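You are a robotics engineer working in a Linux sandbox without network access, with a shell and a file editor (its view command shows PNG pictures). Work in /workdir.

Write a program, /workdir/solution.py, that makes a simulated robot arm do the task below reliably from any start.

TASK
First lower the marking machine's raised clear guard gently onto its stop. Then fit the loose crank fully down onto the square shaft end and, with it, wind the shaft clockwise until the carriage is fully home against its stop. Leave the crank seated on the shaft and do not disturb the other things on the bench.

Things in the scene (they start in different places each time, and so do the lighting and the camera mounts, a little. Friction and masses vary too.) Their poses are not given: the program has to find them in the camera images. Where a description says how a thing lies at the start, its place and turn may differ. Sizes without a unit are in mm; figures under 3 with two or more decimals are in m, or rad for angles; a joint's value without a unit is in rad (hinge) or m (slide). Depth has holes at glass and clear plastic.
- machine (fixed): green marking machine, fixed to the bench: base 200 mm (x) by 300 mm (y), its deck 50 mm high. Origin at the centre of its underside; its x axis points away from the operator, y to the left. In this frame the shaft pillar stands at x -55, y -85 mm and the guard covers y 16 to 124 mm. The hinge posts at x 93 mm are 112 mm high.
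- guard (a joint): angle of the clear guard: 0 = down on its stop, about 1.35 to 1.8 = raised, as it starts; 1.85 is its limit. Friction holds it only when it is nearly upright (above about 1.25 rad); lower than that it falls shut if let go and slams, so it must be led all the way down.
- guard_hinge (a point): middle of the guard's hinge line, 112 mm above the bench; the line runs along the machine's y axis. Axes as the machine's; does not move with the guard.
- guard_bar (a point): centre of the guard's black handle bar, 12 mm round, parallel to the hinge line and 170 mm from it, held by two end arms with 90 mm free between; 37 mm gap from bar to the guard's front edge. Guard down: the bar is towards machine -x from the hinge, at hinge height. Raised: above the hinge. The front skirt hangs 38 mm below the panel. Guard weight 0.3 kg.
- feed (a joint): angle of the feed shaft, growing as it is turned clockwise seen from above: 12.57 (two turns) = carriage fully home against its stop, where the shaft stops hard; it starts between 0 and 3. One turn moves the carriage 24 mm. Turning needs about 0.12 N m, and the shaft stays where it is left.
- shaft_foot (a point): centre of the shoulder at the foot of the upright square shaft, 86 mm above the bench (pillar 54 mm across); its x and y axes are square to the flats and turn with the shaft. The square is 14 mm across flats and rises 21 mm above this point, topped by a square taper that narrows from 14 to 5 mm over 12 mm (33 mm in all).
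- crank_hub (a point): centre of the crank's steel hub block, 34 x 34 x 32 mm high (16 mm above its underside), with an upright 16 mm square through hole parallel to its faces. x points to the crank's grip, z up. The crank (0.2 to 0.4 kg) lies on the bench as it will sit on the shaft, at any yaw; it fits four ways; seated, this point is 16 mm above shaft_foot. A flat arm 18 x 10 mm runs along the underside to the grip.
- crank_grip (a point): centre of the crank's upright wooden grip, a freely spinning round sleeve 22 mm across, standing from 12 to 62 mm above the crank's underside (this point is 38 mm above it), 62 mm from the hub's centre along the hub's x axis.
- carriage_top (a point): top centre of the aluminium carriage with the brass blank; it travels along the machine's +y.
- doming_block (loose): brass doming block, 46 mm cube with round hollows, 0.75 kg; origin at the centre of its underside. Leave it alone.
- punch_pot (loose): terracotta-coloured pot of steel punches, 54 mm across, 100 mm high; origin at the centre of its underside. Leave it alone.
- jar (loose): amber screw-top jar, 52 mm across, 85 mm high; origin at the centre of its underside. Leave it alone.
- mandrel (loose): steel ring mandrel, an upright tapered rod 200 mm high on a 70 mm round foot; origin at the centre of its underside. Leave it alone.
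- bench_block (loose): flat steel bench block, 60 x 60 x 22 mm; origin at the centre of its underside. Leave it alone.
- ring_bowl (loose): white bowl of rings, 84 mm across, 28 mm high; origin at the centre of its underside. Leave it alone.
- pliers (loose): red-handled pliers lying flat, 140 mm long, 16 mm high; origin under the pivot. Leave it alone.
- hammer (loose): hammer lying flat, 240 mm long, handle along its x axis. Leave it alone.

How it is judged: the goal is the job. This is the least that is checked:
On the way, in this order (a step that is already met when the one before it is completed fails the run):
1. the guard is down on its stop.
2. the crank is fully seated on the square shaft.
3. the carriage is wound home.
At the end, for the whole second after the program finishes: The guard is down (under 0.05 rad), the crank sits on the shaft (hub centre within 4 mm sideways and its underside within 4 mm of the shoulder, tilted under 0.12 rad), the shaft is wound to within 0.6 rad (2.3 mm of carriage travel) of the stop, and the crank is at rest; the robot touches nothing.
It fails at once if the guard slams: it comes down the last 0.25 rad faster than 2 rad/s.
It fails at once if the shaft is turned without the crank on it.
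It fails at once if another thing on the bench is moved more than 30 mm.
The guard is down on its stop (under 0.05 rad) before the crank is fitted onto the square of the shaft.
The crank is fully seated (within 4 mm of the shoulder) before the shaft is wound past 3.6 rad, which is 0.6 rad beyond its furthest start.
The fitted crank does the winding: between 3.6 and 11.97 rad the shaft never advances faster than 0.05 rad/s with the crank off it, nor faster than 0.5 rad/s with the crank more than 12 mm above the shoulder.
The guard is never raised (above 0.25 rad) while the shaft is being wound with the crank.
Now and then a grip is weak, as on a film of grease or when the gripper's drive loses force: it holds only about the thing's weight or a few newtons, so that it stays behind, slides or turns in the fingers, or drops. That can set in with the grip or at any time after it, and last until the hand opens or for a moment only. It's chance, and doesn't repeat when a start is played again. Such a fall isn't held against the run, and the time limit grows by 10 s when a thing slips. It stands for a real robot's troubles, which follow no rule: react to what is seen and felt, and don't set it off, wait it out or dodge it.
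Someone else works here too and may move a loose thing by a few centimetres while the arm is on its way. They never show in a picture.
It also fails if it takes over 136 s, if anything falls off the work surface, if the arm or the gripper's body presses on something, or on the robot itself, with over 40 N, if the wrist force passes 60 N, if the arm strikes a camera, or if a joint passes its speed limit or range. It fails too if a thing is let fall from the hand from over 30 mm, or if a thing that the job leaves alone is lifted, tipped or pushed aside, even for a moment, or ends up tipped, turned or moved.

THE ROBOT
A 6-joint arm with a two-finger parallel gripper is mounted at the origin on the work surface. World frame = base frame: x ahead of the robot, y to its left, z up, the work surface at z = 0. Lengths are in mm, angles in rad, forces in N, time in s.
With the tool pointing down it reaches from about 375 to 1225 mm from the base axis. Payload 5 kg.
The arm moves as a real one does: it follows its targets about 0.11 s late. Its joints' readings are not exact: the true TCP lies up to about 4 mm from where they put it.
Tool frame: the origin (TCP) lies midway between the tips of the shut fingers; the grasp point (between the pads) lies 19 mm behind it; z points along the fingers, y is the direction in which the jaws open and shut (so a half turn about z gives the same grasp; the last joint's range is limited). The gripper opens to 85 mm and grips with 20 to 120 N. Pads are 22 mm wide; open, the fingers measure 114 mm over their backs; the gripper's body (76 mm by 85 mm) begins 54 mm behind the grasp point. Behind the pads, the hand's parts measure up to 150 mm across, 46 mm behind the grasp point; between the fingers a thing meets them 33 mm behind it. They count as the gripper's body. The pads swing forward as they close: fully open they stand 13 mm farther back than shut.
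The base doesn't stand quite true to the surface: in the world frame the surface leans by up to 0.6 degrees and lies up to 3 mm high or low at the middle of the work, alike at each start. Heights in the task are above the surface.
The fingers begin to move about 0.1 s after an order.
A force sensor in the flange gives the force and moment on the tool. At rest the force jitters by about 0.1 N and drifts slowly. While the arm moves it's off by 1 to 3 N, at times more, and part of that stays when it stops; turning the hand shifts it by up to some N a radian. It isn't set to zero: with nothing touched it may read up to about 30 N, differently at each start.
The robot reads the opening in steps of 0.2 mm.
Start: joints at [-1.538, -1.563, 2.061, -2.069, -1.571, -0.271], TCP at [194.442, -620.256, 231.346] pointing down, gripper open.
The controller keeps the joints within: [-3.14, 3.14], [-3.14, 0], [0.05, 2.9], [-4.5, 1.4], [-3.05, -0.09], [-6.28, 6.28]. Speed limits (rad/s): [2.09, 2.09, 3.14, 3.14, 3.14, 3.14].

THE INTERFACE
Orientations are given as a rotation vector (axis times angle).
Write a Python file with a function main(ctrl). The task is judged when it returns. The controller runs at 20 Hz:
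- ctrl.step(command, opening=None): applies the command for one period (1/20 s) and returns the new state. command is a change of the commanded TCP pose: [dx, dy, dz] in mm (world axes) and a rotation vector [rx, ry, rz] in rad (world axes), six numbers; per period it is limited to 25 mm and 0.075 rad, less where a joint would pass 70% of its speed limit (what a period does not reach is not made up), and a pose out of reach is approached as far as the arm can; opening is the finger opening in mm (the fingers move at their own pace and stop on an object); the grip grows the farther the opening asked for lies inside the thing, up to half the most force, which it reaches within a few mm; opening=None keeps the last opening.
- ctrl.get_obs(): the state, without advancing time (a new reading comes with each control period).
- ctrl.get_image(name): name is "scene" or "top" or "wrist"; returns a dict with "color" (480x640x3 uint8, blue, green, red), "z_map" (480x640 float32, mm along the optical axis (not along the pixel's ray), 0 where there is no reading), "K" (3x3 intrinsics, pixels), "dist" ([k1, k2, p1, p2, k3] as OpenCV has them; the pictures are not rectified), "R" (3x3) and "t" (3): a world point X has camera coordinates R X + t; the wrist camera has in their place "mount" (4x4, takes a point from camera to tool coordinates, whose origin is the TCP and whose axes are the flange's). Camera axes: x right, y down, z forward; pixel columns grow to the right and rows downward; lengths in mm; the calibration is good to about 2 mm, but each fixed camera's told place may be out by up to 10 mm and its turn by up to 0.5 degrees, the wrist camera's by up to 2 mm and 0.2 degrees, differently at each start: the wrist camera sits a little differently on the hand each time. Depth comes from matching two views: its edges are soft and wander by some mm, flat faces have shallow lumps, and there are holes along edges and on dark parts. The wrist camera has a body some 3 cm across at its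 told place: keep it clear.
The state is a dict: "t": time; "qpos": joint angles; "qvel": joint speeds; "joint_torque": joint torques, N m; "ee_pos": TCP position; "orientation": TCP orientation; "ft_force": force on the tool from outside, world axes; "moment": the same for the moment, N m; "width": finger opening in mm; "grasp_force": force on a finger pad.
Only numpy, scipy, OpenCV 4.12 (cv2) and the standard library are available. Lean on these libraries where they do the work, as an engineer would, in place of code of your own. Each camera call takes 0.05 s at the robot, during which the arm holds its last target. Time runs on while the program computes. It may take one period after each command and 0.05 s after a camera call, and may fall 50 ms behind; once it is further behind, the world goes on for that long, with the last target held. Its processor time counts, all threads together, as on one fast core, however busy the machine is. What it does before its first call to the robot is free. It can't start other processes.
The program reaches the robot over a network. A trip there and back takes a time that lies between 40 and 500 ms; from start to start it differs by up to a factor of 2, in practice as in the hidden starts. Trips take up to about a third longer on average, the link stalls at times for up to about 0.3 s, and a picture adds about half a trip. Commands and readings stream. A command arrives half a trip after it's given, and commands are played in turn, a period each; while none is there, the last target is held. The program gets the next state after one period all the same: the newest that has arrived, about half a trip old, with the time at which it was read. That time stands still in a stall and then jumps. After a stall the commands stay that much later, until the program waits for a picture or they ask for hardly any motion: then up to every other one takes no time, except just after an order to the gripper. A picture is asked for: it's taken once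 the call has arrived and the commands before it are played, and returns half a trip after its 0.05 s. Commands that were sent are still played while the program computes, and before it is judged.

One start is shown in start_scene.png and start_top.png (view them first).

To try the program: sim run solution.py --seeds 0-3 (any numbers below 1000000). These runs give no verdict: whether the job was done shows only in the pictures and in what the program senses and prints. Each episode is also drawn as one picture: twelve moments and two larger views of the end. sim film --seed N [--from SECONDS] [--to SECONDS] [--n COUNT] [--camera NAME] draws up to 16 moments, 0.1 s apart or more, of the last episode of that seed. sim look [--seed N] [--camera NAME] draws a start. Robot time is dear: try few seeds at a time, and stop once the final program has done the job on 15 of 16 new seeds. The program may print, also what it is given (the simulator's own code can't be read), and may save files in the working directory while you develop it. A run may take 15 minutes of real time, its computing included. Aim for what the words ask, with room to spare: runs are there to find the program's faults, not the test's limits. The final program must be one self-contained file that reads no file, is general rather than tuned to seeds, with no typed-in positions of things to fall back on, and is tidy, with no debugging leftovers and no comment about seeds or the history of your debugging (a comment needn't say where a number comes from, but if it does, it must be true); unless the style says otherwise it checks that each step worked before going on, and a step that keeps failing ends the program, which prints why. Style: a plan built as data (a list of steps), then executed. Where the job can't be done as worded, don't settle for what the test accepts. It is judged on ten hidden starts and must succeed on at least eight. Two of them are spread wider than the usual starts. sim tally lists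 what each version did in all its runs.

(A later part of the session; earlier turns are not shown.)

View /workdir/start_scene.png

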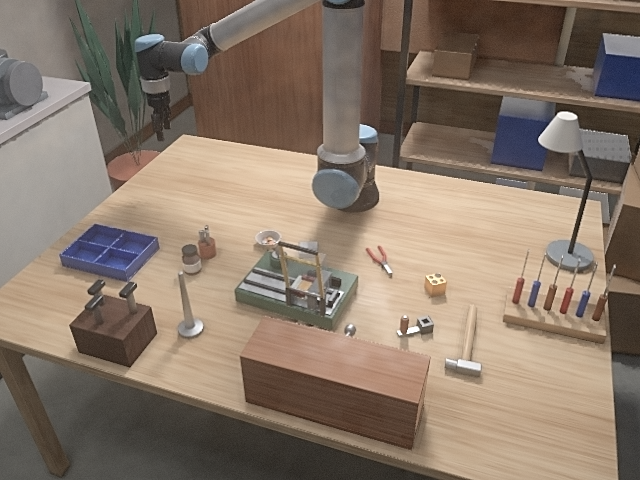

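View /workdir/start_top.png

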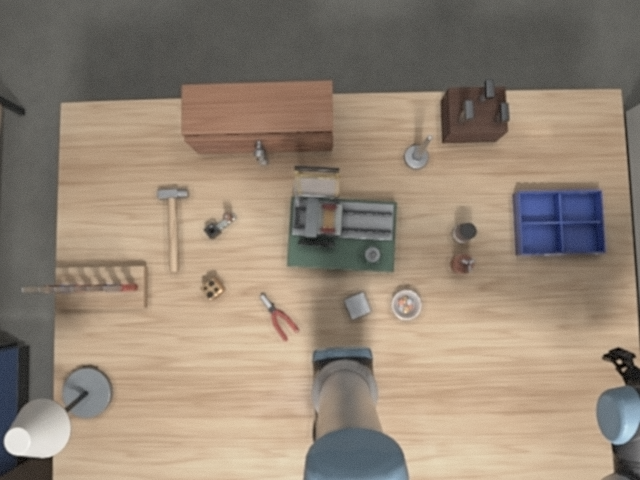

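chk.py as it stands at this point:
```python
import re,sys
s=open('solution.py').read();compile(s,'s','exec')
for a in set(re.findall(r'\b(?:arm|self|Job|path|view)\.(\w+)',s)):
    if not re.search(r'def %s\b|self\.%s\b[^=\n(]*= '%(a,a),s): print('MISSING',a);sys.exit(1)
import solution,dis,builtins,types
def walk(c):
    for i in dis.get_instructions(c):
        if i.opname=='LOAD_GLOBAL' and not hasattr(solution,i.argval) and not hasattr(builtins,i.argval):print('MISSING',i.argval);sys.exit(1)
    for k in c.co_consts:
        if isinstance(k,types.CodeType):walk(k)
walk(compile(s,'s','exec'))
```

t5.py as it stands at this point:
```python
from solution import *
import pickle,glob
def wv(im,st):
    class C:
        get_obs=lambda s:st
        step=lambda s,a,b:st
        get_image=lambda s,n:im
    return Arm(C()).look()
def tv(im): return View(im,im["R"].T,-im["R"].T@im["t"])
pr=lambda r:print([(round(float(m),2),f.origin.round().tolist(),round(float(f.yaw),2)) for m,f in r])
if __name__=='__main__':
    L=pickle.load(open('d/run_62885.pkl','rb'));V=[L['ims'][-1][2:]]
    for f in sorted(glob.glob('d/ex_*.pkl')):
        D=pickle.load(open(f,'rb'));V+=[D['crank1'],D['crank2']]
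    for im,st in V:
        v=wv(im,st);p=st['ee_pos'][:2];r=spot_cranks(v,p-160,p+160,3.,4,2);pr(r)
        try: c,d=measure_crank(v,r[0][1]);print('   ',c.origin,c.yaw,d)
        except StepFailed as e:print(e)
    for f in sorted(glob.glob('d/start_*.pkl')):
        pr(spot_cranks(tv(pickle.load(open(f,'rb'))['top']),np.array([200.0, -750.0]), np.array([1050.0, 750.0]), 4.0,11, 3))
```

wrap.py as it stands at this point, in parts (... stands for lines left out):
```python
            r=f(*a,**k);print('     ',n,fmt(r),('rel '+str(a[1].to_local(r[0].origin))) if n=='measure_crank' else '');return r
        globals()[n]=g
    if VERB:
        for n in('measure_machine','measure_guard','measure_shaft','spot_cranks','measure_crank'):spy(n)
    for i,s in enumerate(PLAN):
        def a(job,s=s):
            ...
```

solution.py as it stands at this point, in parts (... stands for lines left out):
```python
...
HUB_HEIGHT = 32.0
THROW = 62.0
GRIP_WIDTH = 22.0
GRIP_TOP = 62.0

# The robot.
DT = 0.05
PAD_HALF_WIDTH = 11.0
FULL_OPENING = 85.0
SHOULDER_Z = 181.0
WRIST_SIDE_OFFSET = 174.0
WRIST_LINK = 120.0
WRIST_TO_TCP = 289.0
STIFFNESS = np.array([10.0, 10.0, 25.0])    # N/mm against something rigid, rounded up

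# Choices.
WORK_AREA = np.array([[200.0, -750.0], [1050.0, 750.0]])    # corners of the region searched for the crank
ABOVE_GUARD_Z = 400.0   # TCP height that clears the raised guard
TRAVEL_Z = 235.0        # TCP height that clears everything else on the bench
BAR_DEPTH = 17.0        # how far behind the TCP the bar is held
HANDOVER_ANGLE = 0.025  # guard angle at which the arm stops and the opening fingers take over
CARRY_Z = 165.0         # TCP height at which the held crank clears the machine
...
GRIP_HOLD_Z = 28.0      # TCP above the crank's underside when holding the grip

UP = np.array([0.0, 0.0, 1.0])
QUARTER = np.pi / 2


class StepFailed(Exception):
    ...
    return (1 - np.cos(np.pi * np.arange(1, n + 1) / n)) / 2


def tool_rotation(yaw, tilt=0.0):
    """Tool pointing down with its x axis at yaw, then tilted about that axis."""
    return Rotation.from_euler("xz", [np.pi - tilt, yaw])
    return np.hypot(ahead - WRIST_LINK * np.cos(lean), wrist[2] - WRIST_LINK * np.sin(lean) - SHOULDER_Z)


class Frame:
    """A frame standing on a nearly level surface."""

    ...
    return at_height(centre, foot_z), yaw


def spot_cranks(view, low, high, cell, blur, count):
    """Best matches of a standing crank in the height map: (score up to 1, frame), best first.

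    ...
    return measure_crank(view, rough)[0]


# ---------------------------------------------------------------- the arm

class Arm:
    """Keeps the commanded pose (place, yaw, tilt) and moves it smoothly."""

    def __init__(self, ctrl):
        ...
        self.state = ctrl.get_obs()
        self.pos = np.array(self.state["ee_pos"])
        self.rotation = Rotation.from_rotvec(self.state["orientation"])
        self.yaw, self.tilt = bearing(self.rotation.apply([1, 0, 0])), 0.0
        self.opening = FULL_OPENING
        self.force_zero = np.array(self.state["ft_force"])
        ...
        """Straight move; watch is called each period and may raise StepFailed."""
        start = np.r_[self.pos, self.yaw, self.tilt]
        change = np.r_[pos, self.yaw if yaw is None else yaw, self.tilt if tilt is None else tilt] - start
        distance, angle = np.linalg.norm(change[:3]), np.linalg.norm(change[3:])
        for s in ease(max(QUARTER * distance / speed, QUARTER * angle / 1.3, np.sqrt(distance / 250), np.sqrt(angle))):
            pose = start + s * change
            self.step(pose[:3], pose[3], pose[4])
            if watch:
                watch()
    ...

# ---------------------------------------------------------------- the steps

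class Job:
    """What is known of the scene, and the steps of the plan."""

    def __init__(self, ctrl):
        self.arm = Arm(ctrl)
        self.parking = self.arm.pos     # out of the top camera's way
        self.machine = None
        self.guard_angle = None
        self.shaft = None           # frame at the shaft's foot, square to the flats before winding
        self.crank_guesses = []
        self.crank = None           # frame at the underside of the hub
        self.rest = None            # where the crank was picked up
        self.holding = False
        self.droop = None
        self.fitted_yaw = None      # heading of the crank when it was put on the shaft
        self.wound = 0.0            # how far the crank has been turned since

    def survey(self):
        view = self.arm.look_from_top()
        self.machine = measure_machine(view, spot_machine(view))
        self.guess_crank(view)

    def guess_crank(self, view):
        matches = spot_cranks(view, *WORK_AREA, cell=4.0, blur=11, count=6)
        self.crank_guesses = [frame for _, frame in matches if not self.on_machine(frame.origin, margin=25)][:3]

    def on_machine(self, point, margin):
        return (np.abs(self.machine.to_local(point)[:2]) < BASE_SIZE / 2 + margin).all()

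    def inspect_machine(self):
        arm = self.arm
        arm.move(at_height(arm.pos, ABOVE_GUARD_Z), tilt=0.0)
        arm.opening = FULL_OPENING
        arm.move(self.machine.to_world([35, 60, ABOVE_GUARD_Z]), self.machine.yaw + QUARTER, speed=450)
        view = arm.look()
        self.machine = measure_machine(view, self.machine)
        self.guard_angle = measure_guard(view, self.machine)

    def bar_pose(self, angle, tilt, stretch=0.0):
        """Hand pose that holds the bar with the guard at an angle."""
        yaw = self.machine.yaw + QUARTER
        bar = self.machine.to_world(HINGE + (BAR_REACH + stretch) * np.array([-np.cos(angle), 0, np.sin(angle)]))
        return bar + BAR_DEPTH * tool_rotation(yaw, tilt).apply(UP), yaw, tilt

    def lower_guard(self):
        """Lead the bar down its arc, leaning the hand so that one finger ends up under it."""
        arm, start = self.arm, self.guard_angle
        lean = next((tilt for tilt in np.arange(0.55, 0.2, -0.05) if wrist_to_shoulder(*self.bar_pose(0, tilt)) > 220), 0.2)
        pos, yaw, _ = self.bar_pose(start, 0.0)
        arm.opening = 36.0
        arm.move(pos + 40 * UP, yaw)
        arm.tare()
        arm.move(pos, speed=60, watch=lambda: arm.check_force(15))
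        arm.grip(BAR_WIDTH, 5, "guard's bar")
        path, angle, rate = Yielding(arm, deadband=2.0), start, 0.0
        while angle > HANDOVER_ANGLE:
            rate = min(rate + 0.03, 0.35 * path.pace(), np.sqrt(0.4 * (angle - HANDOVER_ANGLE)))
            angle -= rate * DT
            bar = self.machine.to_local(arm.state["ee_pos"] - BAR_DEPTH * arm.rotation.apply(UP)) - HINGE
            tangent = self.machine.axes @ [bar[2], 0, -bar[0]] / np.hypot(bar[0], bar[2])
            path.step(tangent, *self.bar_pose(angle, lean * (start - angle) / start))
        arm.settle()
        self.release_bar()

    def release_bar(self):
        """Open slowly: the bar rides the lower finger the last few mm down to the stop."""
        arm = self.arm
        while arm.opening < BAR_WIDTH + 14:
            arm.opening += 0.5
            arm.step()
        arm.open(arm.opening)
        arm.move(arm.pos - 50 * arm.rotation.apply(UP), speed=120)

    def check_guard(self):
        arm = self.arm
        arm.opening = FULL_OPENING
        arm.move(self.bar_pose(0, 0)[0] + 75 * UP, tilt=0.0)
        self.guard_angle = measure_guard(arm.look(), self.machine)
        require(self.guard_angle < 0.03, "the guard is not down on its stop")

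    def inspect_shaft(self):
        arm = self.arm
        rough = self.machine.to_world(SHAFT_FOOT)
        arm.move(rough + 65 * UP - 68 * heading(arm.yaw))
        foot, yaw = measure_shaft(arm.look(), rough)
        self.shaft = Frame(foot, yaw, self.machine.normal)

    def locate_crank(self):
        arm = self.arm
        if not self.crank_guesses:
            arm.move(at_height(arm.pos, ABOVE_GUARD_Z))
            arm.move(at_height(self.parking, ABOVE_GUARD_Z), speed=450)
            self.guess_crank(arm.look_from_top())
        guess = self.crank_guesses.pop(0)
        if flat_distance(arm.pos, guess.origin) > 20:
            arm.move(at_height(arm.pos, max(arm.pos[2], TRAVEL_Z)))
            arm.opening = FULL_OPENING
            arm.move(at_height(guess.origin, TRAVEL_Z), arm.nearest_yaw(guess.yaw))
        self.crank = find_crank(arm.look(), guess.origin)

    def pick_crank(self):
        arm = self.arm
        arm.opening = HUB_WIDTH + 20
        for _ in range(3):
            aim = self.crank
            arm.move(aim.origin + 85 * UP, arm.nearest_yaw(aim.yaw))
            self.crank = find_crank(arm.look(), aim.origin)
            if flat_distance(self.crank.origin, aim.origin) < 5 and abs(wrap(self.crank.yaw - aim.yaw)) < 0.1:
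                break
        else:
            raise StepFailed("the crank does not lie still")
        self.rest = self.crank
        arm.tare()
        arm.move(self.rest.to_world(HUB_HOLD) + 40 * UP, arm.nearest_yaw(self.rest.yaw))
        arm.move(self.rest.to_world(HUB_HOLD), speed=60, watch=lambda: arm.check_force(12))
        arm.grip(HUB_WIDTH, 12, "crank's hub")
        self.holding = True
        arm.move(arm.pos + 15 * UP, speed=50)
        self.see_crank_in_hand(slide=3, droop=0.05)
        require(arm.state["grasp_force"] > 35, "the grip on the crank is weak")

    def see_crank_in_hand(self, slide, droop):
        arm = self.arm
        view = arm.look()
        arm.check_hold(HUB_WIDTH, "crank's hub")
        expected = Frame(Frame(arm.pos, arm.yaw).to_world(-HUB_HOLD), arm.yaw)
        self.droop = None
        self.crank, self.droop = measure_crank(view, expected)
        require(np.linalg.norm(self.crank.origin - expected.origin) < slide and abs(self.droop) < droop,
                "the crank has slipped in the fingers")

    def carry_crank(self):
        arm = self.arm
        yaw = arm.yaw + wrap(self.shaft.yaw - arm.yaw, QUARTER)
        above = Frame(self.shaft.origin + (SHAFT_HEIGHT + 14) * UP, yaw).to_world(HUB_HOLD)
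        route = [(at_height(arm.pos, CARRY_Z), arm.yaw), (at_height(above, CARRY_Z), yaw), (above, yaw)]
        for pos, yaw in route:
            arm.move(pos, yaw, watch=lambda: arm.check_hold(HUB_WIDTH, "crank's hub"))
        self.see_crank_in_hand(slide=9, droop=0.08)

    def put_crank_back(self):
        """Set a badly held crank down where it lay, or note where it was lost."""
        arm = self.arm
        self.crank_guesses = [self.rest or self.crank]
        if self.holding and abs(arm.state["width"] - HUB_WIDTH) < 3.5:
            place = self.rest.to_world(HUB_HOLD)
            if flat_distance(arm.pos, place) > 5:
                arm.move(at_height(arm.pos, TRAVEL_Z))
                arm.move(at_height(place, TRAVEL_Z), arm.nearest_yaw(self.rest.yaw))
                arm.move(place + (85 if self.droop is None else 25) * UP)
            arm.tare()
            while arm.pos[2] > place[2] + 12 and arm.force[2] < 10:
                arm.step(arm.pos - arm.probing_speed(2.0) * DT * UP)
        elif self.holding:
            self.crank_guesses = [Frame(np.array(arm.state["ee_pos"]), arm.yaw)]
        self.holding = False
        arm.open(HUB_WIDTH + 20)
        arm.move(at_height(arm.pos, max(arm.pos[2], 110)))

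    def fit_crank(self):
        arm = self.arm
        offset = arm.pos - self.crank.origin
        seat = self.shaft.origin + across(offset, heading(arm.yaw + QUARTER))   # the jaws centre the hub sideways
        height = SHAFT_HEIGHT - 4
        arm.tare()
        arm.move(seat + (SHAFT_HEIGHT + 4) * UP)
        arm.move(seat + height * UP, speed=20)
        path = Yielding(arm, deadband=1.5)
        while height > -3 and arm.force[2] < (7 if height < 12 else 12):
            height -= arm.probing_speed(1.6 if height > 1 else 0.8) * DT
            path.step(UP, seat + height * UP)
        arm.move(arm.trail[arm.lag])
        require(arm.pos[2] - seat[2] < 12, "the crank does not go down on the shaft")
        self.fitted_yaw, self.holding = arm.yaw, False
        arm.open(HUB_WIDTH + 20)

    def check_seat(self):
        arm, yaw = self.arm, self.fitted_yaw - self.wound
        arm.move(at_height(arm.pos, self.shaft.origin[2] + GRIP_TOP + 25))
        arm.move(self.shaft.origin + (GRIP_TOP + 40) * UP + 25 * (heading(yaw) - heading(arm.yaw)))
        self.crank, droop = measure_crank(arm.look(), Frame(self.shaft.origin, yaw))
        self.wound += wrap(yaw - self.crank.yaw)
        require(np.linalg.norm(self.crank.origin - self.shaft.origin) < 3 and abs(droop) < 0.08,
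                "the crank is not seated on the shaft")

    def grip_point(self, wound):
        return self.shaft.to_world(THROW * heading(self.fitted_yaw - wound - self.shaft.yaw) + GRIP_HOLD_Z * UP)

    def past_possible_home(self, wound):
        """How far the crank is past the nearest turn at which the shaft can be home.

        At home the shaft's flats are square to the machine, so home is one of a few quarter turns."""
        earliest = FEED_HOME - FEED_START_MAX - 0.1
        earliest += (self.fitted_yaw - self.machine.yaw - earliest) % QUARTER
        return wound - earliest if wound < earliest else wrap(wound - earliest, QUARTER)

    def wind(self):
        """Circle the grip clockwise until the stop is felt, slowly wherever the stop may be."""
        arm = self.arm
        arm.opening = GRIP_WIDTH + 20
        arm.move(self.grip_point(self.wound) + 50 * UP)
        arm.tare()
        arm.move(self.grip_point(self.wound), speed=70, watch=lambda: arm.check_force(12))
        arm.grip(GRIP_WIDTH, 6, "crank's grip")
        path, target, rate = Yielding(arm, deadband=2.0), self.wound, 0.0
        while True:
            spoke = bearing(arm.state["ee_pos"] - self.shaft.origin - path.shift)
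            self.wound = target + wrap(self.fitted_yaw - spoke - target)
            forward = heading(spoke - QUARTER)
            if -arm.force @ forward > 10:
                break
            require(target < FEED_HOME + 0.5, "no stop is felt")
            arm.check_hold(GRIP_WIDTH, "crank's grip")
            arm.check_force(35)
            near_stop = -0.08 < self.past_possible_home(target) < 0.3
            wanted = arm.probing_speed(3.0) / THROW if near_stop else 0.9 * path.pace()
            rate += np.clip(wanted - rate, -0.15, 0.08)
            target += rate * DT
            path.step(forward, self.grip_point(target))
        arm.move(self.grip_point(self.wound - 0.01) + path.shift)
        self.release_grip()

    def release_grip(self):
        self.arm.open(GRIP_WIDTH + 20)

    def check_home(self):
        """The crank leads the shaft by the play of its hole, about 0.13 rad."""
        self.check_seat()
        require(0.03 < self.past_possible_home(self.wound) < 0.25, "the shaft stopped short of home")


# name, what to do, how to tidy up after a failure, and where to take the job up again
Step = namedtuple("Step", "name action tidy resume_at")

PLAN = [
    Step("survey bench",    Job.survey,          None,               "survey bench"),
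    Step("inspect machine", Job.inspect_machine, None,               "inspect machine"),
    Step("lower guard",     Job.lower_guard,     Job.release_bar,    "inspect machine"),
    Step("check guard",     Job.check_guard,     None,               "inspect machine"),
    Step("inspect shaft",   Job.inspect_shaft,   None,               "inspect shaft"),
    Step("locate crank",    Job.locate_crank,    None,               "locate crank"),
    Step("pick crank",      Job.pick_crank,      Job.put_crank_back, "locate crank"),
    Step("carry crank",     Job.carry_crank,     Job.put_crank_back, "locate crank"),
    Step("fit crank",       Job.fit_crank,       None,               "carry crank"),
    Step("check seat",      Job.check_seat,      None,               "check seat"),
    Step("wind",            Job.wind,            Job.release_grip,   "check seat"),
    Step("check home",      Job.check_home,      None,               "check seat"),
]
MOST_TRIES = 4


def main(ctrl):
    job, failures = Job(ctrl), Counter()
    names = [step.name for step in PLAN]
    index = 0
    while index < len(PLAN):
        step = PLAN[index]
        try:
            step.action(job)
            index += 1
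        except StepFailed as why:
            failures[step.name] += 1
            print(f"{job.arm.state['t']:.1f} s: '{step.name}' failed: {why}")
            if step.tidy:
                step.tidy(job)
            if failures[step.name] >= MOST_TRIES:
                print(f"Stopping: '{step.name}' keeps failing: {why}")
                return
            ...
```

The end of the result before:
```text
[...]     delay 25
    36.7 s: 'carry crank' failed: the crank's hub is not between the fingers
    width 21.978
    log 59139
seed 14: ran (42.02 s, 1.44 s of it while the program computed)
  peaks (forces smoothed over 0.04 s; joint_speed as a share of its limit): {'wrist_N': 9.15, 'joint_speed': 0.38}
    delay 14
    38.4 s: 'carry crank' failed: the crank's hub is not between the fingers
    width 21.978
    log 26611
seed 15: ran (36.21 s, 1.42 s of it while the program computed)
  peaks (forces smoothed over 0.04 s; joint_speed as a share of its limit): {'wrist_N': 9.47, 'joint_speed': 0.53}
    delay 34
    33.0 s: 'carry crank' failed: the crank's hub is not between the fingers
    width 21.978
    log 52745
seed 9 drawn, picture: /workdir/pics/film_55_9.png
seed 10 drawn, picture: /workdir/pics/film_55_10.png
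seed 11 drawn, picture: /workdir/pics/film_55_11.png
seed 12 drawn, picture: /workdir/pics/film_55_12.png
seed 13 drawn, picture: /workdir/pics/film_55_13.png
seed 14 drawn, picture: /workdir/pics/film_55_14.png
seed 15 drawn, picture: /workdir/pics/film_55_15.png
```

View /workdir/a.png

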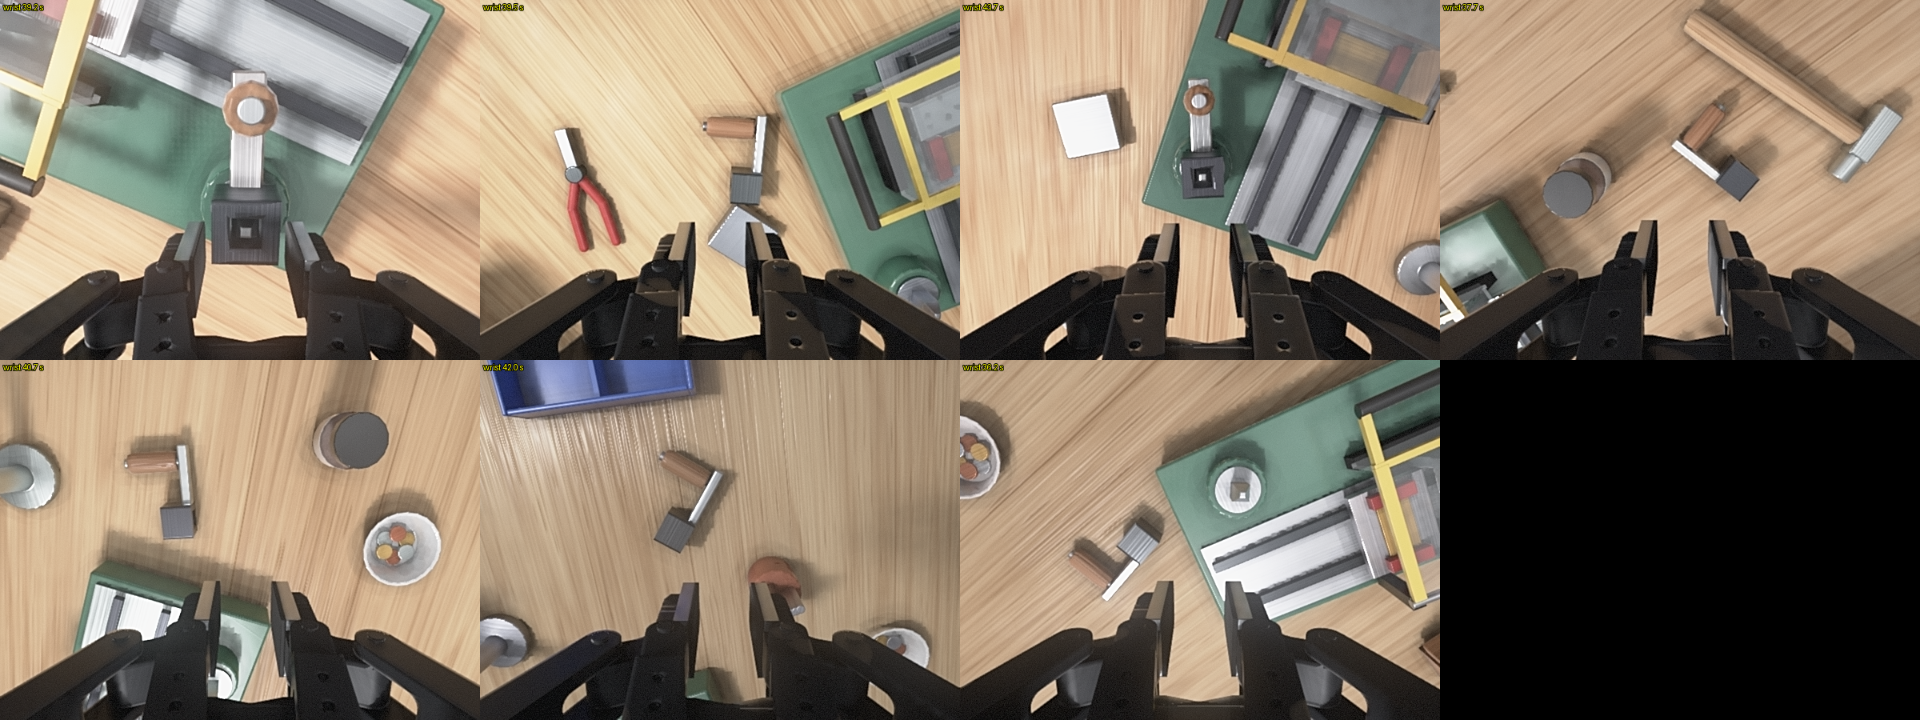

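```bash
cd /workdir; cp solution.py v1.py; python3 - <<'E'
s=open('solution.py').read()
def between(a,b,new):
    global s
    i=s.index(a);j=s.index(b,i) if b else len(s);s=s[:i]+new+s[j:]
def rep(a,b):
    global s
    assert a in s,a
    s=s.replace(a,b)
rep("GRIP_TOP = 62.0\n","GRIP_TOP = 62.0\nARM_THICKNESS = 10.0\nARM_END = 76.0\n")
rep("STIFFNESS =","""HAND_SECTIONS = [       # distance behind the TCP, centre in x, half sizes in x and y; the last is the camera
    (0, 0, 11, 38), (35, 0, 14, 50), (65, 0, 20, 72), (75, 0, 38, 45), (110, 0, 38, 70),
    (170, 0, 48, 48), (230, 0, 60, 60), (290, 0, 75, 75), (135, 68, 18, 18)]
STIFFNESS =""")
rep("BAR_DEPTH =","LEAST_FOLD = 215.0      # shoulder-to-wrist distance that keeps the arm clear of itself\nBAR_DEPTH =")
rep("QUARTER = np.pi / 2\n","PLUMB = np.zeros(3)\nQUARTER = np.pi / 2\n")
between("def tool_rotation","class Frame",'''def tool_rotation(yaw, lean):
    """Tool pointing down with its x axis at yaw; lean is a level vector, the way and angle the hand leans."""
    return Rotation.from_rotvec(np.cross(UP, lean)) * Rotation.from_euler("xz", [np.pi, yaw])


def arm_fold(tcp, yaw, lean):
    """Distance from the shoulder to the first wrist joint: how far the elbow is open."""
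    axis = tool_rotation(yaw, lean).apply(UP)
    wrist = tcp - WRIST_TO_TCP * axis
    ahead = np.sqrt(max(wrist[:2] @ wrist[:2] - WRIST_SIDE_OFFSET ** 2, 0.0))
    pitch = np.arctan2(axis @ heading(bearing(wrist) - np.arctan2(WRIST_SIDE_OFFSET, ahead)), -axis[2])
    return np.hypot(ahead - WRIST_LINK * np.cos(pitch), wrist[2] - WRIST_LINK * np.sin(pitch) - SHOULDER_Z)


def hand_clearance(tops, tcp, yaw, lean):
    """Least distance from the hand to things standing on the bench, given by points on their tops."""
    hand = [(x + i * half_x, j * half_y, -behind) for behind, x, half_x, half_y in HAND_SECTIONS
            for i in (-1, 1) for j in (-1, -0.5, 0, 0.5, 1)]
    gaps = (tool_rotation(yaw, lean).apply(hand) + tcp)[:, None] - tops[flat_distance(tops, tcp) < 330]
    gaps[..., 2] = np.maximum(gaps[..., 2], 0)
    return np.linalg.norm(gaps, axis=2).min(initial=100.0)


''')
between("def spot_cranks","# ---------------------------------------------------------------- the arm",'''def standing_pattern(x, y):
    """A standing crank from above: (region, lowest, highest reading) for hub, grip, arm and surround."""
    from_hub = np.maximum(np.abs(x), np.abs(y))
    return [((from_hub > 9) & (from_hub < 15), 28, 35),
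            (np.hypot(x - THROW, y) < 8, 54, 67),
            ((x > 24) & (x < 40) & (np.abs(y) < 6), 5, 19),
            ((from_hub > 23) & (from_hub < 30) & ((x < 0) | (np.abs(y) > 15)), -np.inf, 8)]


def lying_pattern(x, y):
    """The same for a crank on its side with the grip towards +y."""
    return [(np.maximum(np.abs(x), np.abs(y)) < 14, 30, 40),
            ((np.abs(x - THROW) < 6) & (y > 0) & (y < 42), 17, 29),
            ((x > 22) & (x < 66) & (np.abs(y + 11) < 3), 15, 28),
            ((x > 24) & (x < 44) & (y > 4) & (y < 44), -np.inf, 8)]


# By the side to which the grip has fallen: 0 for none, 1 for the left of the arm, -1 for the right.
PATTERNS = {0: standing_pattern, 1: lying_pattern, -1: lambda x, y: lying_pattern(x, -y)}
Match = namedtuple("Match", "score frame side")


class HeightMap:
    """Heights above the bench on a grid; small tops may read as low as a share `sharpness` of theirs."""

    def __init__(self, view, low, high, cell, sharpness):
        self.low, self.cell, self.sharpness = low, cell, sharpness
        self.plane, height = view.bench()
        shape = np.ceil((high - low) / cell).astype(int)
        usable = view.valid & (height > -20)
        index = np.floor((view.xyz[usable][:, :2] - low) / cell).astype(int)
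        inside = ((index >= 0) & (index < shape)).all(axis=1)
        cells = np.ravel_multi_index(index[inside].T, shape)
        hits = np.bincount(cells, minlength=shape.prod()).reshape(shape)
        self.grid = np.bincount(cells, height[usable][inside], shape.prod()).reshape(shape) / np.maximum(hits, 1)
        self.seen = np.float32(hits > 0)

    def matches(self, side, level=0.0, count=1):
        """Best places for a crank resting at a level, best first, with scores up to 1."""
        @lru_cache
        def layer(lowest, highest):
            margin = np.minimum(self.grid - level - lowest * self.sharpness, level + highest - self.grid)
            return self.seen * np.float32(np.clip(1 + margin / 4, 0, 1))

        def share(region, lowest, highest):
            agree, total = (cv2.filter2D(values, -1, np.float32(region / region.sum()), borderType=cv2.BORDER_CONSTANT)
                            for values in (layer(lowest, highest), self.seen))
            return (agree + 0.02) / (total + 0.1)

        reach = int(66 / self.cell)
        offsets = np.moveaxis(np.mgrid[-reach:reach + 1, -reach:reach + 1], 0, -1) * self.cell
        yaws = np.radians(np.arange(0, 360, 10))
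        scores = []
        for yaw in yaws:
            x, y = np.moveaxis(offsets @ turn2d(yaw) + [THROW / 2, 0], -1, 0)
            scores.append(np.prod([share(*part) for part in PATTERNS[side](x, y)], axis=0))
        best, which = np.max(scores, axis=0), np.argmax(scores, axis=0)
        found = []
        for _ in range(count):
            i, j = np.unravel_index(best.argmax(), best.shape)
            yaw = yaws[which[i, j]]
            hub = self.low + (np.array([i, j]) + 0.5) * self.cell - THROW / 2 * heading(yaw)[:2]
            found.append(Match(best[i, j], Frame(on_plane(self.plane, hub) + level * UP, yaw), side))
            cv2.circle(best, (int(j), int(i)), int(THROW / self.cell), 0, -1)
        return found


def top_face(points, name):
    """(x, y) of the points that make the main level face among these, and its height."""
    require(len(points) > 150, f"the crank's {name} is not where it should be")
    z = points[:, 2]
    levels, counts = np.unique(np.round(z), return_counts=True)
    level = np.median(z[np.abs(z - levels[counts.argmax()]) < 2])
    return points[z > level - 4, :2], level


def middle(face, yaw):
    return turn2d(yaw) @ np.percentile(face @ turn2d(yaw), [2, 98], axis=0).mean(axis=0)


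def measure_crank(view, rough):
    """Frame of the crank's underside from the tops of hub and grip, and how far the grip droops."""
    points = view.xyz[view.valid & (flat_distance(view.xyz, rough.origin) < THROW + 25)]
    x, y, z = rough.to_local(points).T
    hub_face, hub_z = top_face(points[(np.hypot(x, y) < 32) & (np.abs(z - HUB_HEIGHT) < 12)], "hub")
    grip_face, grip_z = top_face(points[(np.hypot(x - THROW, y) < 25) & (np.abs(z - GRIP_TOP) < 16)], "grip")
    grip = middle(grip_face, rough.yaw)
    hub = middle(hub_face, bearing(grip - hub_face.mean(axis=0)))
    require(abs(np.linalg.norm(grip - hub) - THROW) < 5, "hub and grip do not make a standing crank")
    droop = ((hub_z - HUB_HEIGHT) - (grip_z - GRIP_TOP)) / THROW
    return Frame(at_height(hub, hub_z - HUB_HEIGHT), bearing(grip - hub)), droop


def measure_lying_crank(view, rough, side):
    """Frame on the bench under the hub of a crank on its side."""
    points = view.xyz[view.valid & (flat_distance(view.xyz, rough.origin) < THROW + 30)]
    x, y, z = rough.to_local(points).T
    hub = (np.maximum(np.abs(x), np.abs(y)) < 22) & (z > 30) & (z < 43)
    ridge = (np.abs(x - THROW) < 15) & (side * y > 4) & (side * y < 38) & (z > 17) & (z < 31)
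    require(hub.sum() > 150 and ridge.sum() > 100, "the lying crank is not clearly seen")
    yaw = rough.yaw - np.arctan(np.polyfit(y[ridge], x[ridge], 1)[0])
    return Frame(at_height(middle(points[hub, :2], yaw), rough.origin[2]), yaw)


def find_crank(view, near):
    """Frame and side of the crank close to a point: standing or lying on the bench, or standing on the machine."""
    heights = HeightMap(view, near[:2] - 180, near[:2] + 180, cell=3.0, sharpness=1.0)
    found = heights.matches(0)
    if found[0].score < 0.35:
        found += heights.matches(1) + heights.matches(-1)
        for level in np.arange(DECK_Z, SHAFT_FOOT[2] + SHAFT_HEIGHT, 6):
            found += heights.matches(0, level)
    score, rough, side = max(found, key=lambda match: match.score)
    require(score > 0.25, "the crank is not seen here")
    return (measure_lying_crank(view, rough, side) if side else measure_crank(view, rough)[0]), side


''')
rep("(place, yaw, tilt)","(place, yaw, lean)")
rep("self.yaw, self.tilt = bearing(self.rotation.apply([1, 0, 0])), 0.0","self.yaw, self.lean = bearing(self.rotation.apply([1, 0, 0])), PLUMB")
i=s.index("class Arm");j=s.index("class Job");s=s[:i]+s[i:j].replace("tilt","lean").replace("pose[3], pose[4])","pose[3], pose[4:])").replace("np.linalg.norm(change[3:])","abs(change[3]) + 1.5 * np.linalg.norm(change[4:])")+s[j:]
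between("class Job","    def fit_crank",'''class Job:
    """What is known of the scene, and the steps of the plan."""

    def __init__(self, ctrl):
        self.arm = Arm(ctrl)
        self.parking = self.arm.pos     # out of the top camera's way
        self.machine = None
        self.clutter = None             # points on the tops of the things to keep clear of
        self.guard_angle = None
        self.shaft = None               # frame at the shaft's foot, square to the flats before winding
        self.guesses = []               # where to look for the crank next
        self.crank = None               # frame under the hub, as last seen
        self.fallen_side = 0            # see PATTERNS
        self.bench_place = None         # where the crank first stood: a free place on the bench
        self.headroom = 0.0             # how far the hand may come down to set a just lifted crank back
        self.fitted_yaw = None          # heading of the crank when it came onto the shaft
        self.wound = 0.0                # how far it has been turned since

    def survey(self):
        view = self.arm.look_from_top()
        self.machine = measure_machine(view, spot_machine(view))
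        self.guess_crank(view, sides=[0])
        _, height = view.bench()
        self.clutter = view.xyz[::2, ::2][(view.valid & (height > 15) & (height < 260))[::2, ::2]]
        self.clutter = self.clutter[~self.on_machine(self.clutter, margin=0) | (self.clutter[:, 2] < 130)]
        guard = [(x, y, HINGE[2] + 8) for x in HINGE[0] - np.arange(0, BAR_REACH + 11, 10)
                 for y in HINGE[1] + np.linspace(-54, 54, 12)]
        self.clutter = np.r_[self.clutter, self.machine.to_world(guard)]

    def guess_crank(self, view, sides):
        heights = HeightMap(view, *WORK_AREA, cell=4.0, sharpness=0.75)
        found = sorted((match for side in sides for match in heights.matches(side, count=5)), key=lambda m: -m.score)
        self.guesses = [match.frame for match in found if not self.on_machine(match.frame.origin, margin=15)][:3]
        require(self.guesses, "nothing on the bench looks like the crank")

    def on_machine(self, points, margin):
        return (np.abs(self.machine.to_local(points)[..., :2]) < BASE_SIZE / 2 + margin).all(axis=-1)

    def room(self, *pose):
        """How far a hand pose is from the nearest thing and from folding the arm too tightly."""
        return min(hand_clearance(self.clutter, *pose), arm_fold(*pose) - LEAST_FOLD + 25)

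    # The guard.

    def inspect_machine(self):
        arm = self.arm
        arm.move(at_height(arm.pos, ABOVE_GUARD_Z), lean=PLUMB)
        arm.opening = FULL_OPENING
        arm.move(self.machine.to_world([35, 60, ABOVE_GUARD_Z]), self.machine.yaw + QUARTER, speed=450)
        view = arm.look()
        self.machine = measure_machine(view, self.machine)
        self.guard_angle = measure_guard(view, self.machine)

    def bar_pose(self, angle, tilt):
        """Hand pose that holds the bar with the guard at an angle, leaning towards the operator."""
        yaw, lean = self.machine.yaw + QUARTER, -tilt * heading(self.machine.yaw)
        bar = self.machine.to_world(HINGE + BAR_REACH * np.array([-np.cos(angle), 0, np.sin(angle)]))
        return bar + BAR_DEPTH * tool_rotation(yaw, lean).apply(UP), yaw, lean

    def lower_guard(self):
        """Lead the bar down its arc, leaning the hand so that one finger ends up under it."""
        arm, start = self.arm, self.guard_angle
        tilt = next((t for t in np.arange(0.55, 0.2, -0.05) if arm_fold(*self.bar_pose(0, t)) > LEAST_FOLD), 0.2)
        pos, yaw, _ = self.bar_pose(start, 0.0)
        arm.opening = BAR_WIDTH + 24
        arm.move(pos + 40 * UP, yaw)
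        arm.tare()
        arm.move(pos, speed=60, watch=lambda: arm.check_force(15))
        arm.grip(BAR_WIDTH, 5, "guard's bar")
        path, angle, rate = Yielding(arm, deadband=2.0), start, 0.0
        while angle > HANDOVER_ANGLE:
            rate = min(rate + 0.03, 0.35 * path.pace(), np.sqrt(0.4 * (angle - HANDOVER_ANGLE)))
            angle -= rate * DT
            bar = self.machine.to_local(arm.state["ee_pos"] - BAR_DEPTH * arm.rotation.apply(UP)) - HINGE
            tangent = self.machine.axes @ [bar[2], 0, -bar[0]] / np.hypot(bar[0], bar[2])
            path.step(tangent, *self.bar_pose(angle, tilt * (start - angle) / start))
        arm.settle()
        self.release_bar()

    def release_bar(self):
        """Open slowly: the bar rides the lower finger the last few mm down to the stop."""
        arm = self.arm
        while arm.opening < BAR_WIDTH + 14:
            arm.opening += 0.5
            arm.step()
        arm.open(arm.opening)
        arm.back_off(50)

    def check_guard(self):
        arm = self.arm
        arm.opening = FULL_OPENING
        arm.move(self.bar_pose(0, 0)[0] + 75 * UP, lean=PLUMB)
        self.guard_angle = measure_guard(arm.look(), self.machine)
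        require(self.guard_angle < 0.03, "the guard is not down on its stop")

    def inspect_shaft(self):
        arm = self.arm
        rough = self.machine.to_world(SHAFT_FOOT)
        arm.move(rough + 65 * UP - CAMERA_AHEAD * heading(arm.yaw))
        foot, yaw = measure_shaft(arm.look(), rough)
        self.shaft = Frame(foot, yaw, self.machine.normal)

    # Fetching the crank.

    def locate_crank(self):
        arm = self.arm
        if not self.guesses:
            arm.move(at_height(arm.pos, ABOVE_GUARD_Z))
            arm.move(at_height(self.machine.origin, ABOVE_GUARD_Z), speed=450)
            arm.move(at_height(self.parking, ABOVE_GUARD_Z), speed=450)
            self.guess_crank(arm.look_from_top(), sides=PATTERNS)
            arm.move(at_height(self.machine.origin, ABOVE_GUARD_Z), speed=450)
        guess = self.guesses.pop(0)
        if flat_distance(arm.pos, guess.origin) > 20:
            arm.move(at_height(arm.pos, max(arm.pos[2], TRAVEL_Z)))
            arm.opening = FULL_OPENING
            arm.move(at_height(guess.origin, TRAVEL_Z), arm.nearest_yaw(guess.yaw))
        self.crank, self.fallen_side = find_crank(arm.look(), guess.origin)
        self.guesses = [self.crank]
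        if self.bench_place is None:
            self.bench_place = self.crank
            x, y, _ = guess.to_local(self.clutter).T
            self.clutter = self.clutter[(np.abs(x - THROW / 2) > 62) | (np.abs(y) > 32)]

    def crank_has_fallen(self):
        return self.fallen_side != 0

    def crank_is_loose(self):
        return np.linalg.norm(self.crank.origin - self.shaft.origin) > 3

    def stand_crank_up(self):
        """Take a fallen crank by the hub, roll it upright in the air and set it down in its first place."""
        arm = self.arm
        yaw = arm.nearest_yaw(self.crank.yaw + self.fallen_side * QUARTER)
        arm.opening = HUB_WIDTH + 14
        arm.move(at_height(self.crank.origin, TRAVEL_Z), yaw)
        arm.move(self.crank.origin + 125 * UP)
        self.crank = measure_lying_crank(arm.look(), self.crank, self.fallen_side)
        yaw = arm.yaw + wrap(self.crank.yaw + self.fallen_side * QUARTER - arm.yaw)

        def hold(tilt):
            """TCP along the grip and upward from the hub's bottom edge, clear of the arm and the bench."""
            return np.array([ARM_THICKNESS + 4, 4]) + PAD_HALF_WIDTH * heading(tilt)[:2]

        def taking(tilt):
            along, up = hold(tilt)
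            return self.crank.origin + (along - HUB_HEIGHT / 2) * heading(yaw) + up * UP, yaw, tilt * heading(yaw)

        def leaving(end_yaw):
            along, up = turn2d(roll) @ hold(tilt)
            pos = self.bench_place.origin + (along + HUB_WIDTH / 2) * heading(end_yaw) + (up + 4) * UP
            return pos, end_yaw, (tilt - roll) * heading(end_yaw)

        def room_to_leave(end_yaw):
            next_pick = self.bench_place.origin, end_yaw + QUARTER, PLUMB
            return min(self.room(*leaving(end_yaw)), self.room(*next_pick), 35) - abs(end_yaw - yaw)

        tilt = max((0.7, 0.5, 0.3, 0.1), key=lambda t: min(self.room(*taking(t)), 20) + 3 * t)
        require(self.room(*taking(tilt)) > 3, "there is no room for the hand beside the fallen crank")
        roll = min(QUARTER, tilt + 1.0)
        pos, _, lean = taking(tilt)
        arm.move(at_height(pos, arm.pos[2]), yaw, lean)
        arm.move(pos + 45 * UP)
        arm.tare()
        arm.move(pos, speed=30, watch=lambda: arm.check_force(10))
        arm.grip(HUB_WIDTH, 12, "crank's hub")
        pos, end_yaw, lean = leaving(max(np.arange(-np.pi, np.pi, 0.3), key=room_to_leave))
        self.carry(pos + 25 * UP, end_yaw, lean)
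        arm.move(pos, speed=40)
        arm.open(HUB_WIDTH + 14)
        arm.back_off(50)
        arm.move(at_height(arm.pos, CARRY_Z))
        arm.move(at_height(pos, CARRY_Z), lean=PLUMB)
        self.crank, self.fallen_side = find_crank(arm.look(), pos)
        require(not self.fallen_side, "the crank still lies on its side")

    def let_go(self):
        """Open, straighten the hand and look for the crank below."""
        arm = self.arm
        self.guesses = [Frame(np.array(arm.state["ee_pos"]), arm.yaw)]
        arm.move(arm.trail[arm.lag])
        arm.open(HUB_WIDTH + 14)
        arm.move(at_height(arm.pos, TRAVEL_Z))
        arm.opening = FULL_OPENING
        arm.move(arm.pos, lean=PLUMB)

    def pick_crank(self):
        arm, self.headroom = self.arm, 0.0
        arm.opening = HUB_WIDTH + 18
        if abs(arm.nearest_yaw(self.crank.yaw) - arm.yaw) > 0.5 or flat_distance(arm.pos, self.crank.origin) > 60:
            arm.move(at_height(arm.pos, TRAVEL_Z))
            arm.move(at_height(self.crank.origin, TRAVEL_Z), arm.nearest_yaw(self.crank.yaw))
        for _ in range(3):
            aim = self.crank
            arm.move(aim.origin + 85 * UP, arm.yaw + wrap(aim.yaw - arm.yaw))
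            self.crank, self.fallen_side = find_crank(arm.look(), aim.origin)
            require(not self.fallen_side, "the crank lies on its side")
            if flat_distance(self.crank.origin, aim.origin) < 5 and abs(wrap(self.crank.yaw - aim.yaw)) < 0.1:
                break
        else:
            raise StepFailed("the crank does not stay still")
        rest = self.crank
        arm.tare()
        arm.move(rest.to_world(HUB_HOLD) + 40 * UP, arm.yaw + wrap(rest.yaw - arm.yaw))
        arm.move(rest.to_world(HUB_HOLD), speed=60, watch=lambda: arm.check_force(12))
        arm.grip(HUB_WIDTH, 12, "crank's hub")
        arm.move(arm.pos + 15 * UP, speed=50)
        slide, droop = self.see_crank_in_hand()
        self.headroom = max(self.crank.origin[2] - rest.origin[2] - max(droop, 0) * ARM_END - 2, 0)
        require(slide < 3 and abs(droop) < 0.05, "the crank has slipped in the fingers")
        require(arm.state["grasp_force"] > 35, "the grip on the crank is weak")

    def undo_pick(self):
        arm = self.arm
        arm.move(arm.trail[arm.lag] - self.headroom * UP, speed=50)
        arm.open(HUB_WIDTH + 18)
        arm.move(at_height(arm.pos, self.crank.origin[2] + 100))
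        self.guesses = [self.crank]

    def see_crank_in_hand(self):
        """How far the held crank has slid and drooped."""
        arm = self.arm
        view = arm.look()
        arm.check_hold(HUB_WIDTH, "crank's hub")
        expected = Frame(Frame(arm.pos, arm.yaw).to_world(-HUB_HOLD), arm.yaw)
        self.crank, droop = measure_crank(view, expected)
        return np.linalg.norm(self.crank.origin - expected.origin), droop

    def carry(self, pos, yaw, lean=PLUMB, least_z=CARRY_Z):
        """Take the held crank up, across above whatever stands near the way, and down."""
        arm = self.arm
        near = np.min([flat_distance(self.clutter, point) for point in np.linspace(arm.pos, pos, 15)], axis=0) < 100
        tallest = self.clutter[near & ~self.on_machine(self.clutter, margin=45), 2].max(initial=0.0)
        z = max(least_z, tallest + 55)
        for pose in [(at_height(arm.pos, z),), (at_height(pos, z), yaw, lean), (pos,)]:
            arm.move(*pose, watch=lambda: arm.check_hold(HUB_WIDTH, "crank's hub"))

    def bring_crank(self):
        arm = self.arm
        yaw = arm.yaw + wrap(self.shaft.yaw - self.wound - arm.yaw, QUARTER)
        self.carry(Frame(self.shaft.origin + (SHAFT_HEIGHT + 14) * UP, yaw).to_world(HUB_HOLD), yaw)
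        slide, droop = self.see_crank_in_hand()
        require(slide < 9 and abs(droop) < 0.08, "the crank has slipped in the fingers")

    def take_crank_back(self):
        """Set a badly held crank down in its first place, on an arc that levels it if it hangs."""
        arm, place = self.arm, self.bench_place
        arm.check_hold(HUB_WIDTH, "crank's hub")
        tip = np.array([ARM_END, 0.0, 5.0])
        pivot_z = HUB_HEIGHT / 2

        def on_arc(angle):
            pivot = tip + (ARM_END - 2) * np.array([-np.cos(angle), 0, np.sin(angle)])
            return place.to_world(pivot + (HUB_HOLD[2] - pivot_z) * UP)

        self.carry(on_arc(QUARTER) + 15 * UP, arm.nearest_yaw(place.yaw), least_z=TRAVEL_Z)
        arm.tare()
        arm.opening = HUB_WIDTH - 0.5
        arm.move(on_arc(QUARTER), speed=15, watch=lambda: arm.check_force(20))
        for s in ease(4.0):
            arm.step(on_arc(QUARTER + s * (pivot_z / ARM_END - QUARTER)))
            arm.check_force(20)

    # Fitting and winding.

''')
rep("FULL_OPENING = 85.0\n","FULL_OPENING = 85.0\nCAMERA_AHEAD = 68.0     # the wrist camera's distance from the tool axis\n")
rep("(135, 68, 18, 18)","(135, CAMERA_AHEAD, 18, 18)")
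rep('''            path.step(UP, seat + height * UP)
''','''            path.step(UP, seat + height * UP)
''')
rep("""        self.fitted_yaw, self.holding = arm.yaw, False
        arm.open(HUB_WIDTH + 20)
""","""        arm.open(HUB_WIDTH + 18)
        self.crank = Frame(self.shaft.origin, arm.yaw)
""")
between("    def check_seat","    def grip_point",'''    def check_seat(self):
        arm, expected = self.arm, Frame(self.shaft.origin, self.crank.yaw)
        self.guesses = [expected]
        arm.move(at_height(arm.pos, max(arm.pos[2], self.shaft.origin[2] + GRIP_TOP + 25)))
        arm.move(self.shaft.origin + (GRIP_TOP + 40) * UP + 25 * (heading(expected.yaw) - heading(arm.yaw)))
        self.crank, droop = measure_crank(arm.look(), expected)
        require(not self.crank_is_loose() and abs(droop) < 0.08, "the crank is not seated on the shaft")
        if self.fitted_yaw is None:
            self.fitted_yaw = self.crank.yaw
        self.wound += wrap(self.fitted_yaw - self.wound - self.crank.yaw)

''')
rep('''        self.arm.open(GRIP_WIDTH + 20)
''','''        self.crank = Frame(self.shaft.origin, self.fitted_yaw - self.wound)
        self.arm.open(GRIP_WIDTH + 20)
''')
between("# name, what to do",None,'''# A step: its name, what to do, where to take the job up again if it fails, what to
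# do first in that case, and the condition under which it is needed (always if none).
Step = namedtuple("Step", "name action resume_at tidy needed", defaults=((), None))

PLAN = [
    Step("survey bench", Job.survey, "survey bench"),
    Step("inspect machine", Job.inspect_machine, "inspect machine"),
    Step("lower guard", Job.lower_guard, "inspect machine", [Job.release_bar]),
    Step("check guard", Job.check_guard, "inspect machine"),
    Step("inspect shaft", Job.inspect_shaft, "inspect shaft"),
    Step("locate crank", Job.locate_crank, "locate crank"),
    Step("stand crank up", Job.stand_crank_up, "locate crank", [Job.let_go], Job.crank_has_fallen),
    Step("pick crank", Job.pick_crank, "locate crank", [Job.undo_pick], Job.crank_is_loose),
    Step("bring crank", Job.bring_crank, "locate crank", [Job.take_crank_back, Job.let_go], Job.crank_is_loose),
    Step("fit crank", Job.fit_crank, "bring crank", needed=Job.crank_is_loose),
    Step("check seat", Job.check_seat, "locate crank"),
    Step("wind", Job.wind, "check seat", [Job.release_grip]),
    Step("check home", Job.check_home, "check seat"),
]
MOST_TRIES = 4


def attempt(job, name, action):
    """Run an action; if it fails, print why and return False."""
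    try:
        action(job)
    except StepFailed as why:
        print(f"{job.arm.state['t']:.1f} s: {name} failed: {why}")
        return False
    return True


def main(ctrl):
    job, failures = Job(ctrl), Counter()
    names = [step.name for step in PLAN]
    index = 0
    while index < len(PLAN):
        step = PLAN[index]
        if (step.needed and not step.needed(job)) or attempt(job, step.name, step.action):
            index += 1
            continue
        for action in step.tidy:
            attempt(job, action.__name__, action)
        failures[step.name] += 1
        if failures[step.name] == MOST_TRIES:
            print(f"Stopping: {step.name} failed {MOST_TRIES} times, for the reasons above.")
            return
        index = names.index(step.resume_at)
    print("Done: guard down, crank seated, carriage home.")
''')
open('solution.py','w').write(s)
s=open('wrap.py').read().replace("'spot_cranks','measure_crank'","'find_crank','measure_lying_crank'")
open('wrap.py','w').write(s)
E
python3 chk.py; cat > t6.py <<'E'
from t5 import *
import time
np.set_printoptions(precision=1,suppress=True)
for f in sorted(glob.glob('d/run_*.pkl')):
    L=pickle.load(open(f,'rb'));st=L['ims'][0][3]
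    class C:
        get_obs=lambda s:st
        get_image=lambda s,n:L['ims'][0][2]
    j=Job(C());j.survey();hm=HeightMap(tv(L['ims'][0][2]),*WORK_AREA,4.,.75)
    g=j.guesses[0];x,y,_=g.to_local(j.clutter).T;cl=j.clutter[(np.abs(x-31)>62)|(abs(y)>32)]
    o='%s top %s lying %.2f room %.0f mach %s fold %.0f|'%(f[6:-4],[round(float(m.score),2) for m in hm.matches(0,count=2)],max(hm.matches(s)[0].score for s in(1,-1)),hand_clearance(cl,g.origin,g.yaw,PLUMB),j.machine.origin[:2],arm_fold(*j.bar_pose(0,.55)))
    for n,_,im,s in [i for i in L['ims'] if i[0].startswith('locate')][:1]+L['ims'][-1:]:
        v=wv(im,s);p=s['ee_pos'];h=HeightMap(v,p[:2]-180,p[:2]+180,3.,1.);t=time.process_time()
        o+=' %s %s %.2f'%(n[:5],[round(float(h.matches(k)[0].score),2) for k in(0,1,-1)],max(h.matches(0,l)[0].score for l in range(50,119,6)))
    print(o,'%.1fs'%(time.process_time()-t))
E
python3 t6.py
```

```text
MISSING back_off
19862 top [0.46, 0.08] lying 0.43 room 100 mach [589.6 -22.6] fold 277| locat [0.65, 0.02, 0.04] 0.01 carry [0.06, 0.42, 0.21] 0.10 4.0s
24209 top [0.33, 0.12] lying 0.38 room 53 mach [567.8 -18.5] fold 266| locat [0.63, 0.04, 0.07] 0.04 check [0.06, 0.16, 0.13] 0.57 4.1s
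24668 top [0.48, 0.11] lying 0.43 room 13 mach [571.7 -16.9] fold 241| locat [0.59, 0.06, 0.13] 0.01 check [0.03, 0.07, 0.07] 0.39 4.1s
26611 top [0.46, 0.17] lying 0.47 room 23 mach [584.5  -6. ] fold 231| locat [0.66, 0.08, 0.08] 0.02 carry [0.04, 0.43, 0.09] 0.02 4.2s
37700 top [0.65, 0.15] lying 0.41 room 18 mach [559.9  54.3] fold 268| locat [0.67, 0.15, 0.16] 0.04 carry [0.06, 0.15, 0.32] 0.03 4.1s
39023 top [0.52, 0.17] lying 0.41 room 15 mach [583.8 -20.6] fold 290| locat [0.63, 0.02, 0.02] 0.04 check [0.07, 0.06, 0.03] 0.57 4.3s
43233 top [0.57, 0.19] lying 0.42 room 95 mach [579.5  39. ] fold 275| locat [0.68, 0.01, 0.01] 0.01 locat [0.68, 0.01, 0.01] 0.01 4.1s
43963 top [0.66, 0.09] lying 0.46 room 43 mach [582.9  31.5] fold 271| locat [0.7, 0.02, 0.02] 0.09 check [0.03, 0.02, 0.03] 0.57 4.2s
45292 top [0.53, 0.18] lying 0.43 room 14 mach [555.1 -30.9] fold 207| locat [0.53, 0.01, 0.01] 0.01 carry [0.04, 0.05, 0.04] 0.07 4.2s
52745 top [0.55, 0.16] lying 0.44 room 44 mach [579.1  36.6] fold 300| locat [0.61, 0.01, 0.01] 0.03 carry [0.05, 0.1, 0.66] 0.10 4.4s
5421 top [0.42, 0.08] lying 0.47 room 70 mach [562.1  42.4] fold 219| locat [0.5, 0.02, 0.03] 0.03 check [0.05, 0.09, 0.07] 0.46 4.4s
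54383 top [0.58, 0.17] lying 0.38 room 37 mach [587.5   7.1] fold 291| locat [0.67, 0.04, 0.03] 0.24 check [0.04, 0.05, 0.05] 0.57 4.3s
58383 top [0.5, 0.14] lying 0.47 room 23 mach [598.2 -16.6] fold 246| locat [0.62, 0.02, 0.02] 0.03 carry [0.04, 0.05, 0.04] 0.06 4.2s
58439 top [0.68, 0.12] lying 0.43 room 34 mach [574.  -23.3] fold 236| locat [0.58, 0.03, 0.04] 0.11 check [0.04, 0.06, 0.07] 0.58 4.3s
59139 top [0.65, 0.09] lying 0.43 room 5 mach [598.6  45.1] fold 299| locat [0.6, 0.02, 0.02] 0.02 carry [0.07, 0.64, 0.1] 0.05 4.3s
60346 top [0.49, 0.15] lying 0.45 room 23 mach [545.1  -1.1] fold 251| locat [0.63, 0.05, 0.05] 0.11 carry [0.08, 0.07, 0.1] 0.44 4.2s
62885 top [0.42, 0.27] lying 0.53 room 64 mach [562.6  59.1] fold 209| locat [0.59, 0.14, 0.09] 0.05 check [0.07, 0.04, 0.06] 0.40 4.2s
63520 top [0.63, 0.22] lying 0.38 room 26 mach [566.6 -12.8] fold 238| locat [0.6, 0.29, 0.28] 0.01 check [0.06, 0.08, 0.1] 0.61 4.1s
```

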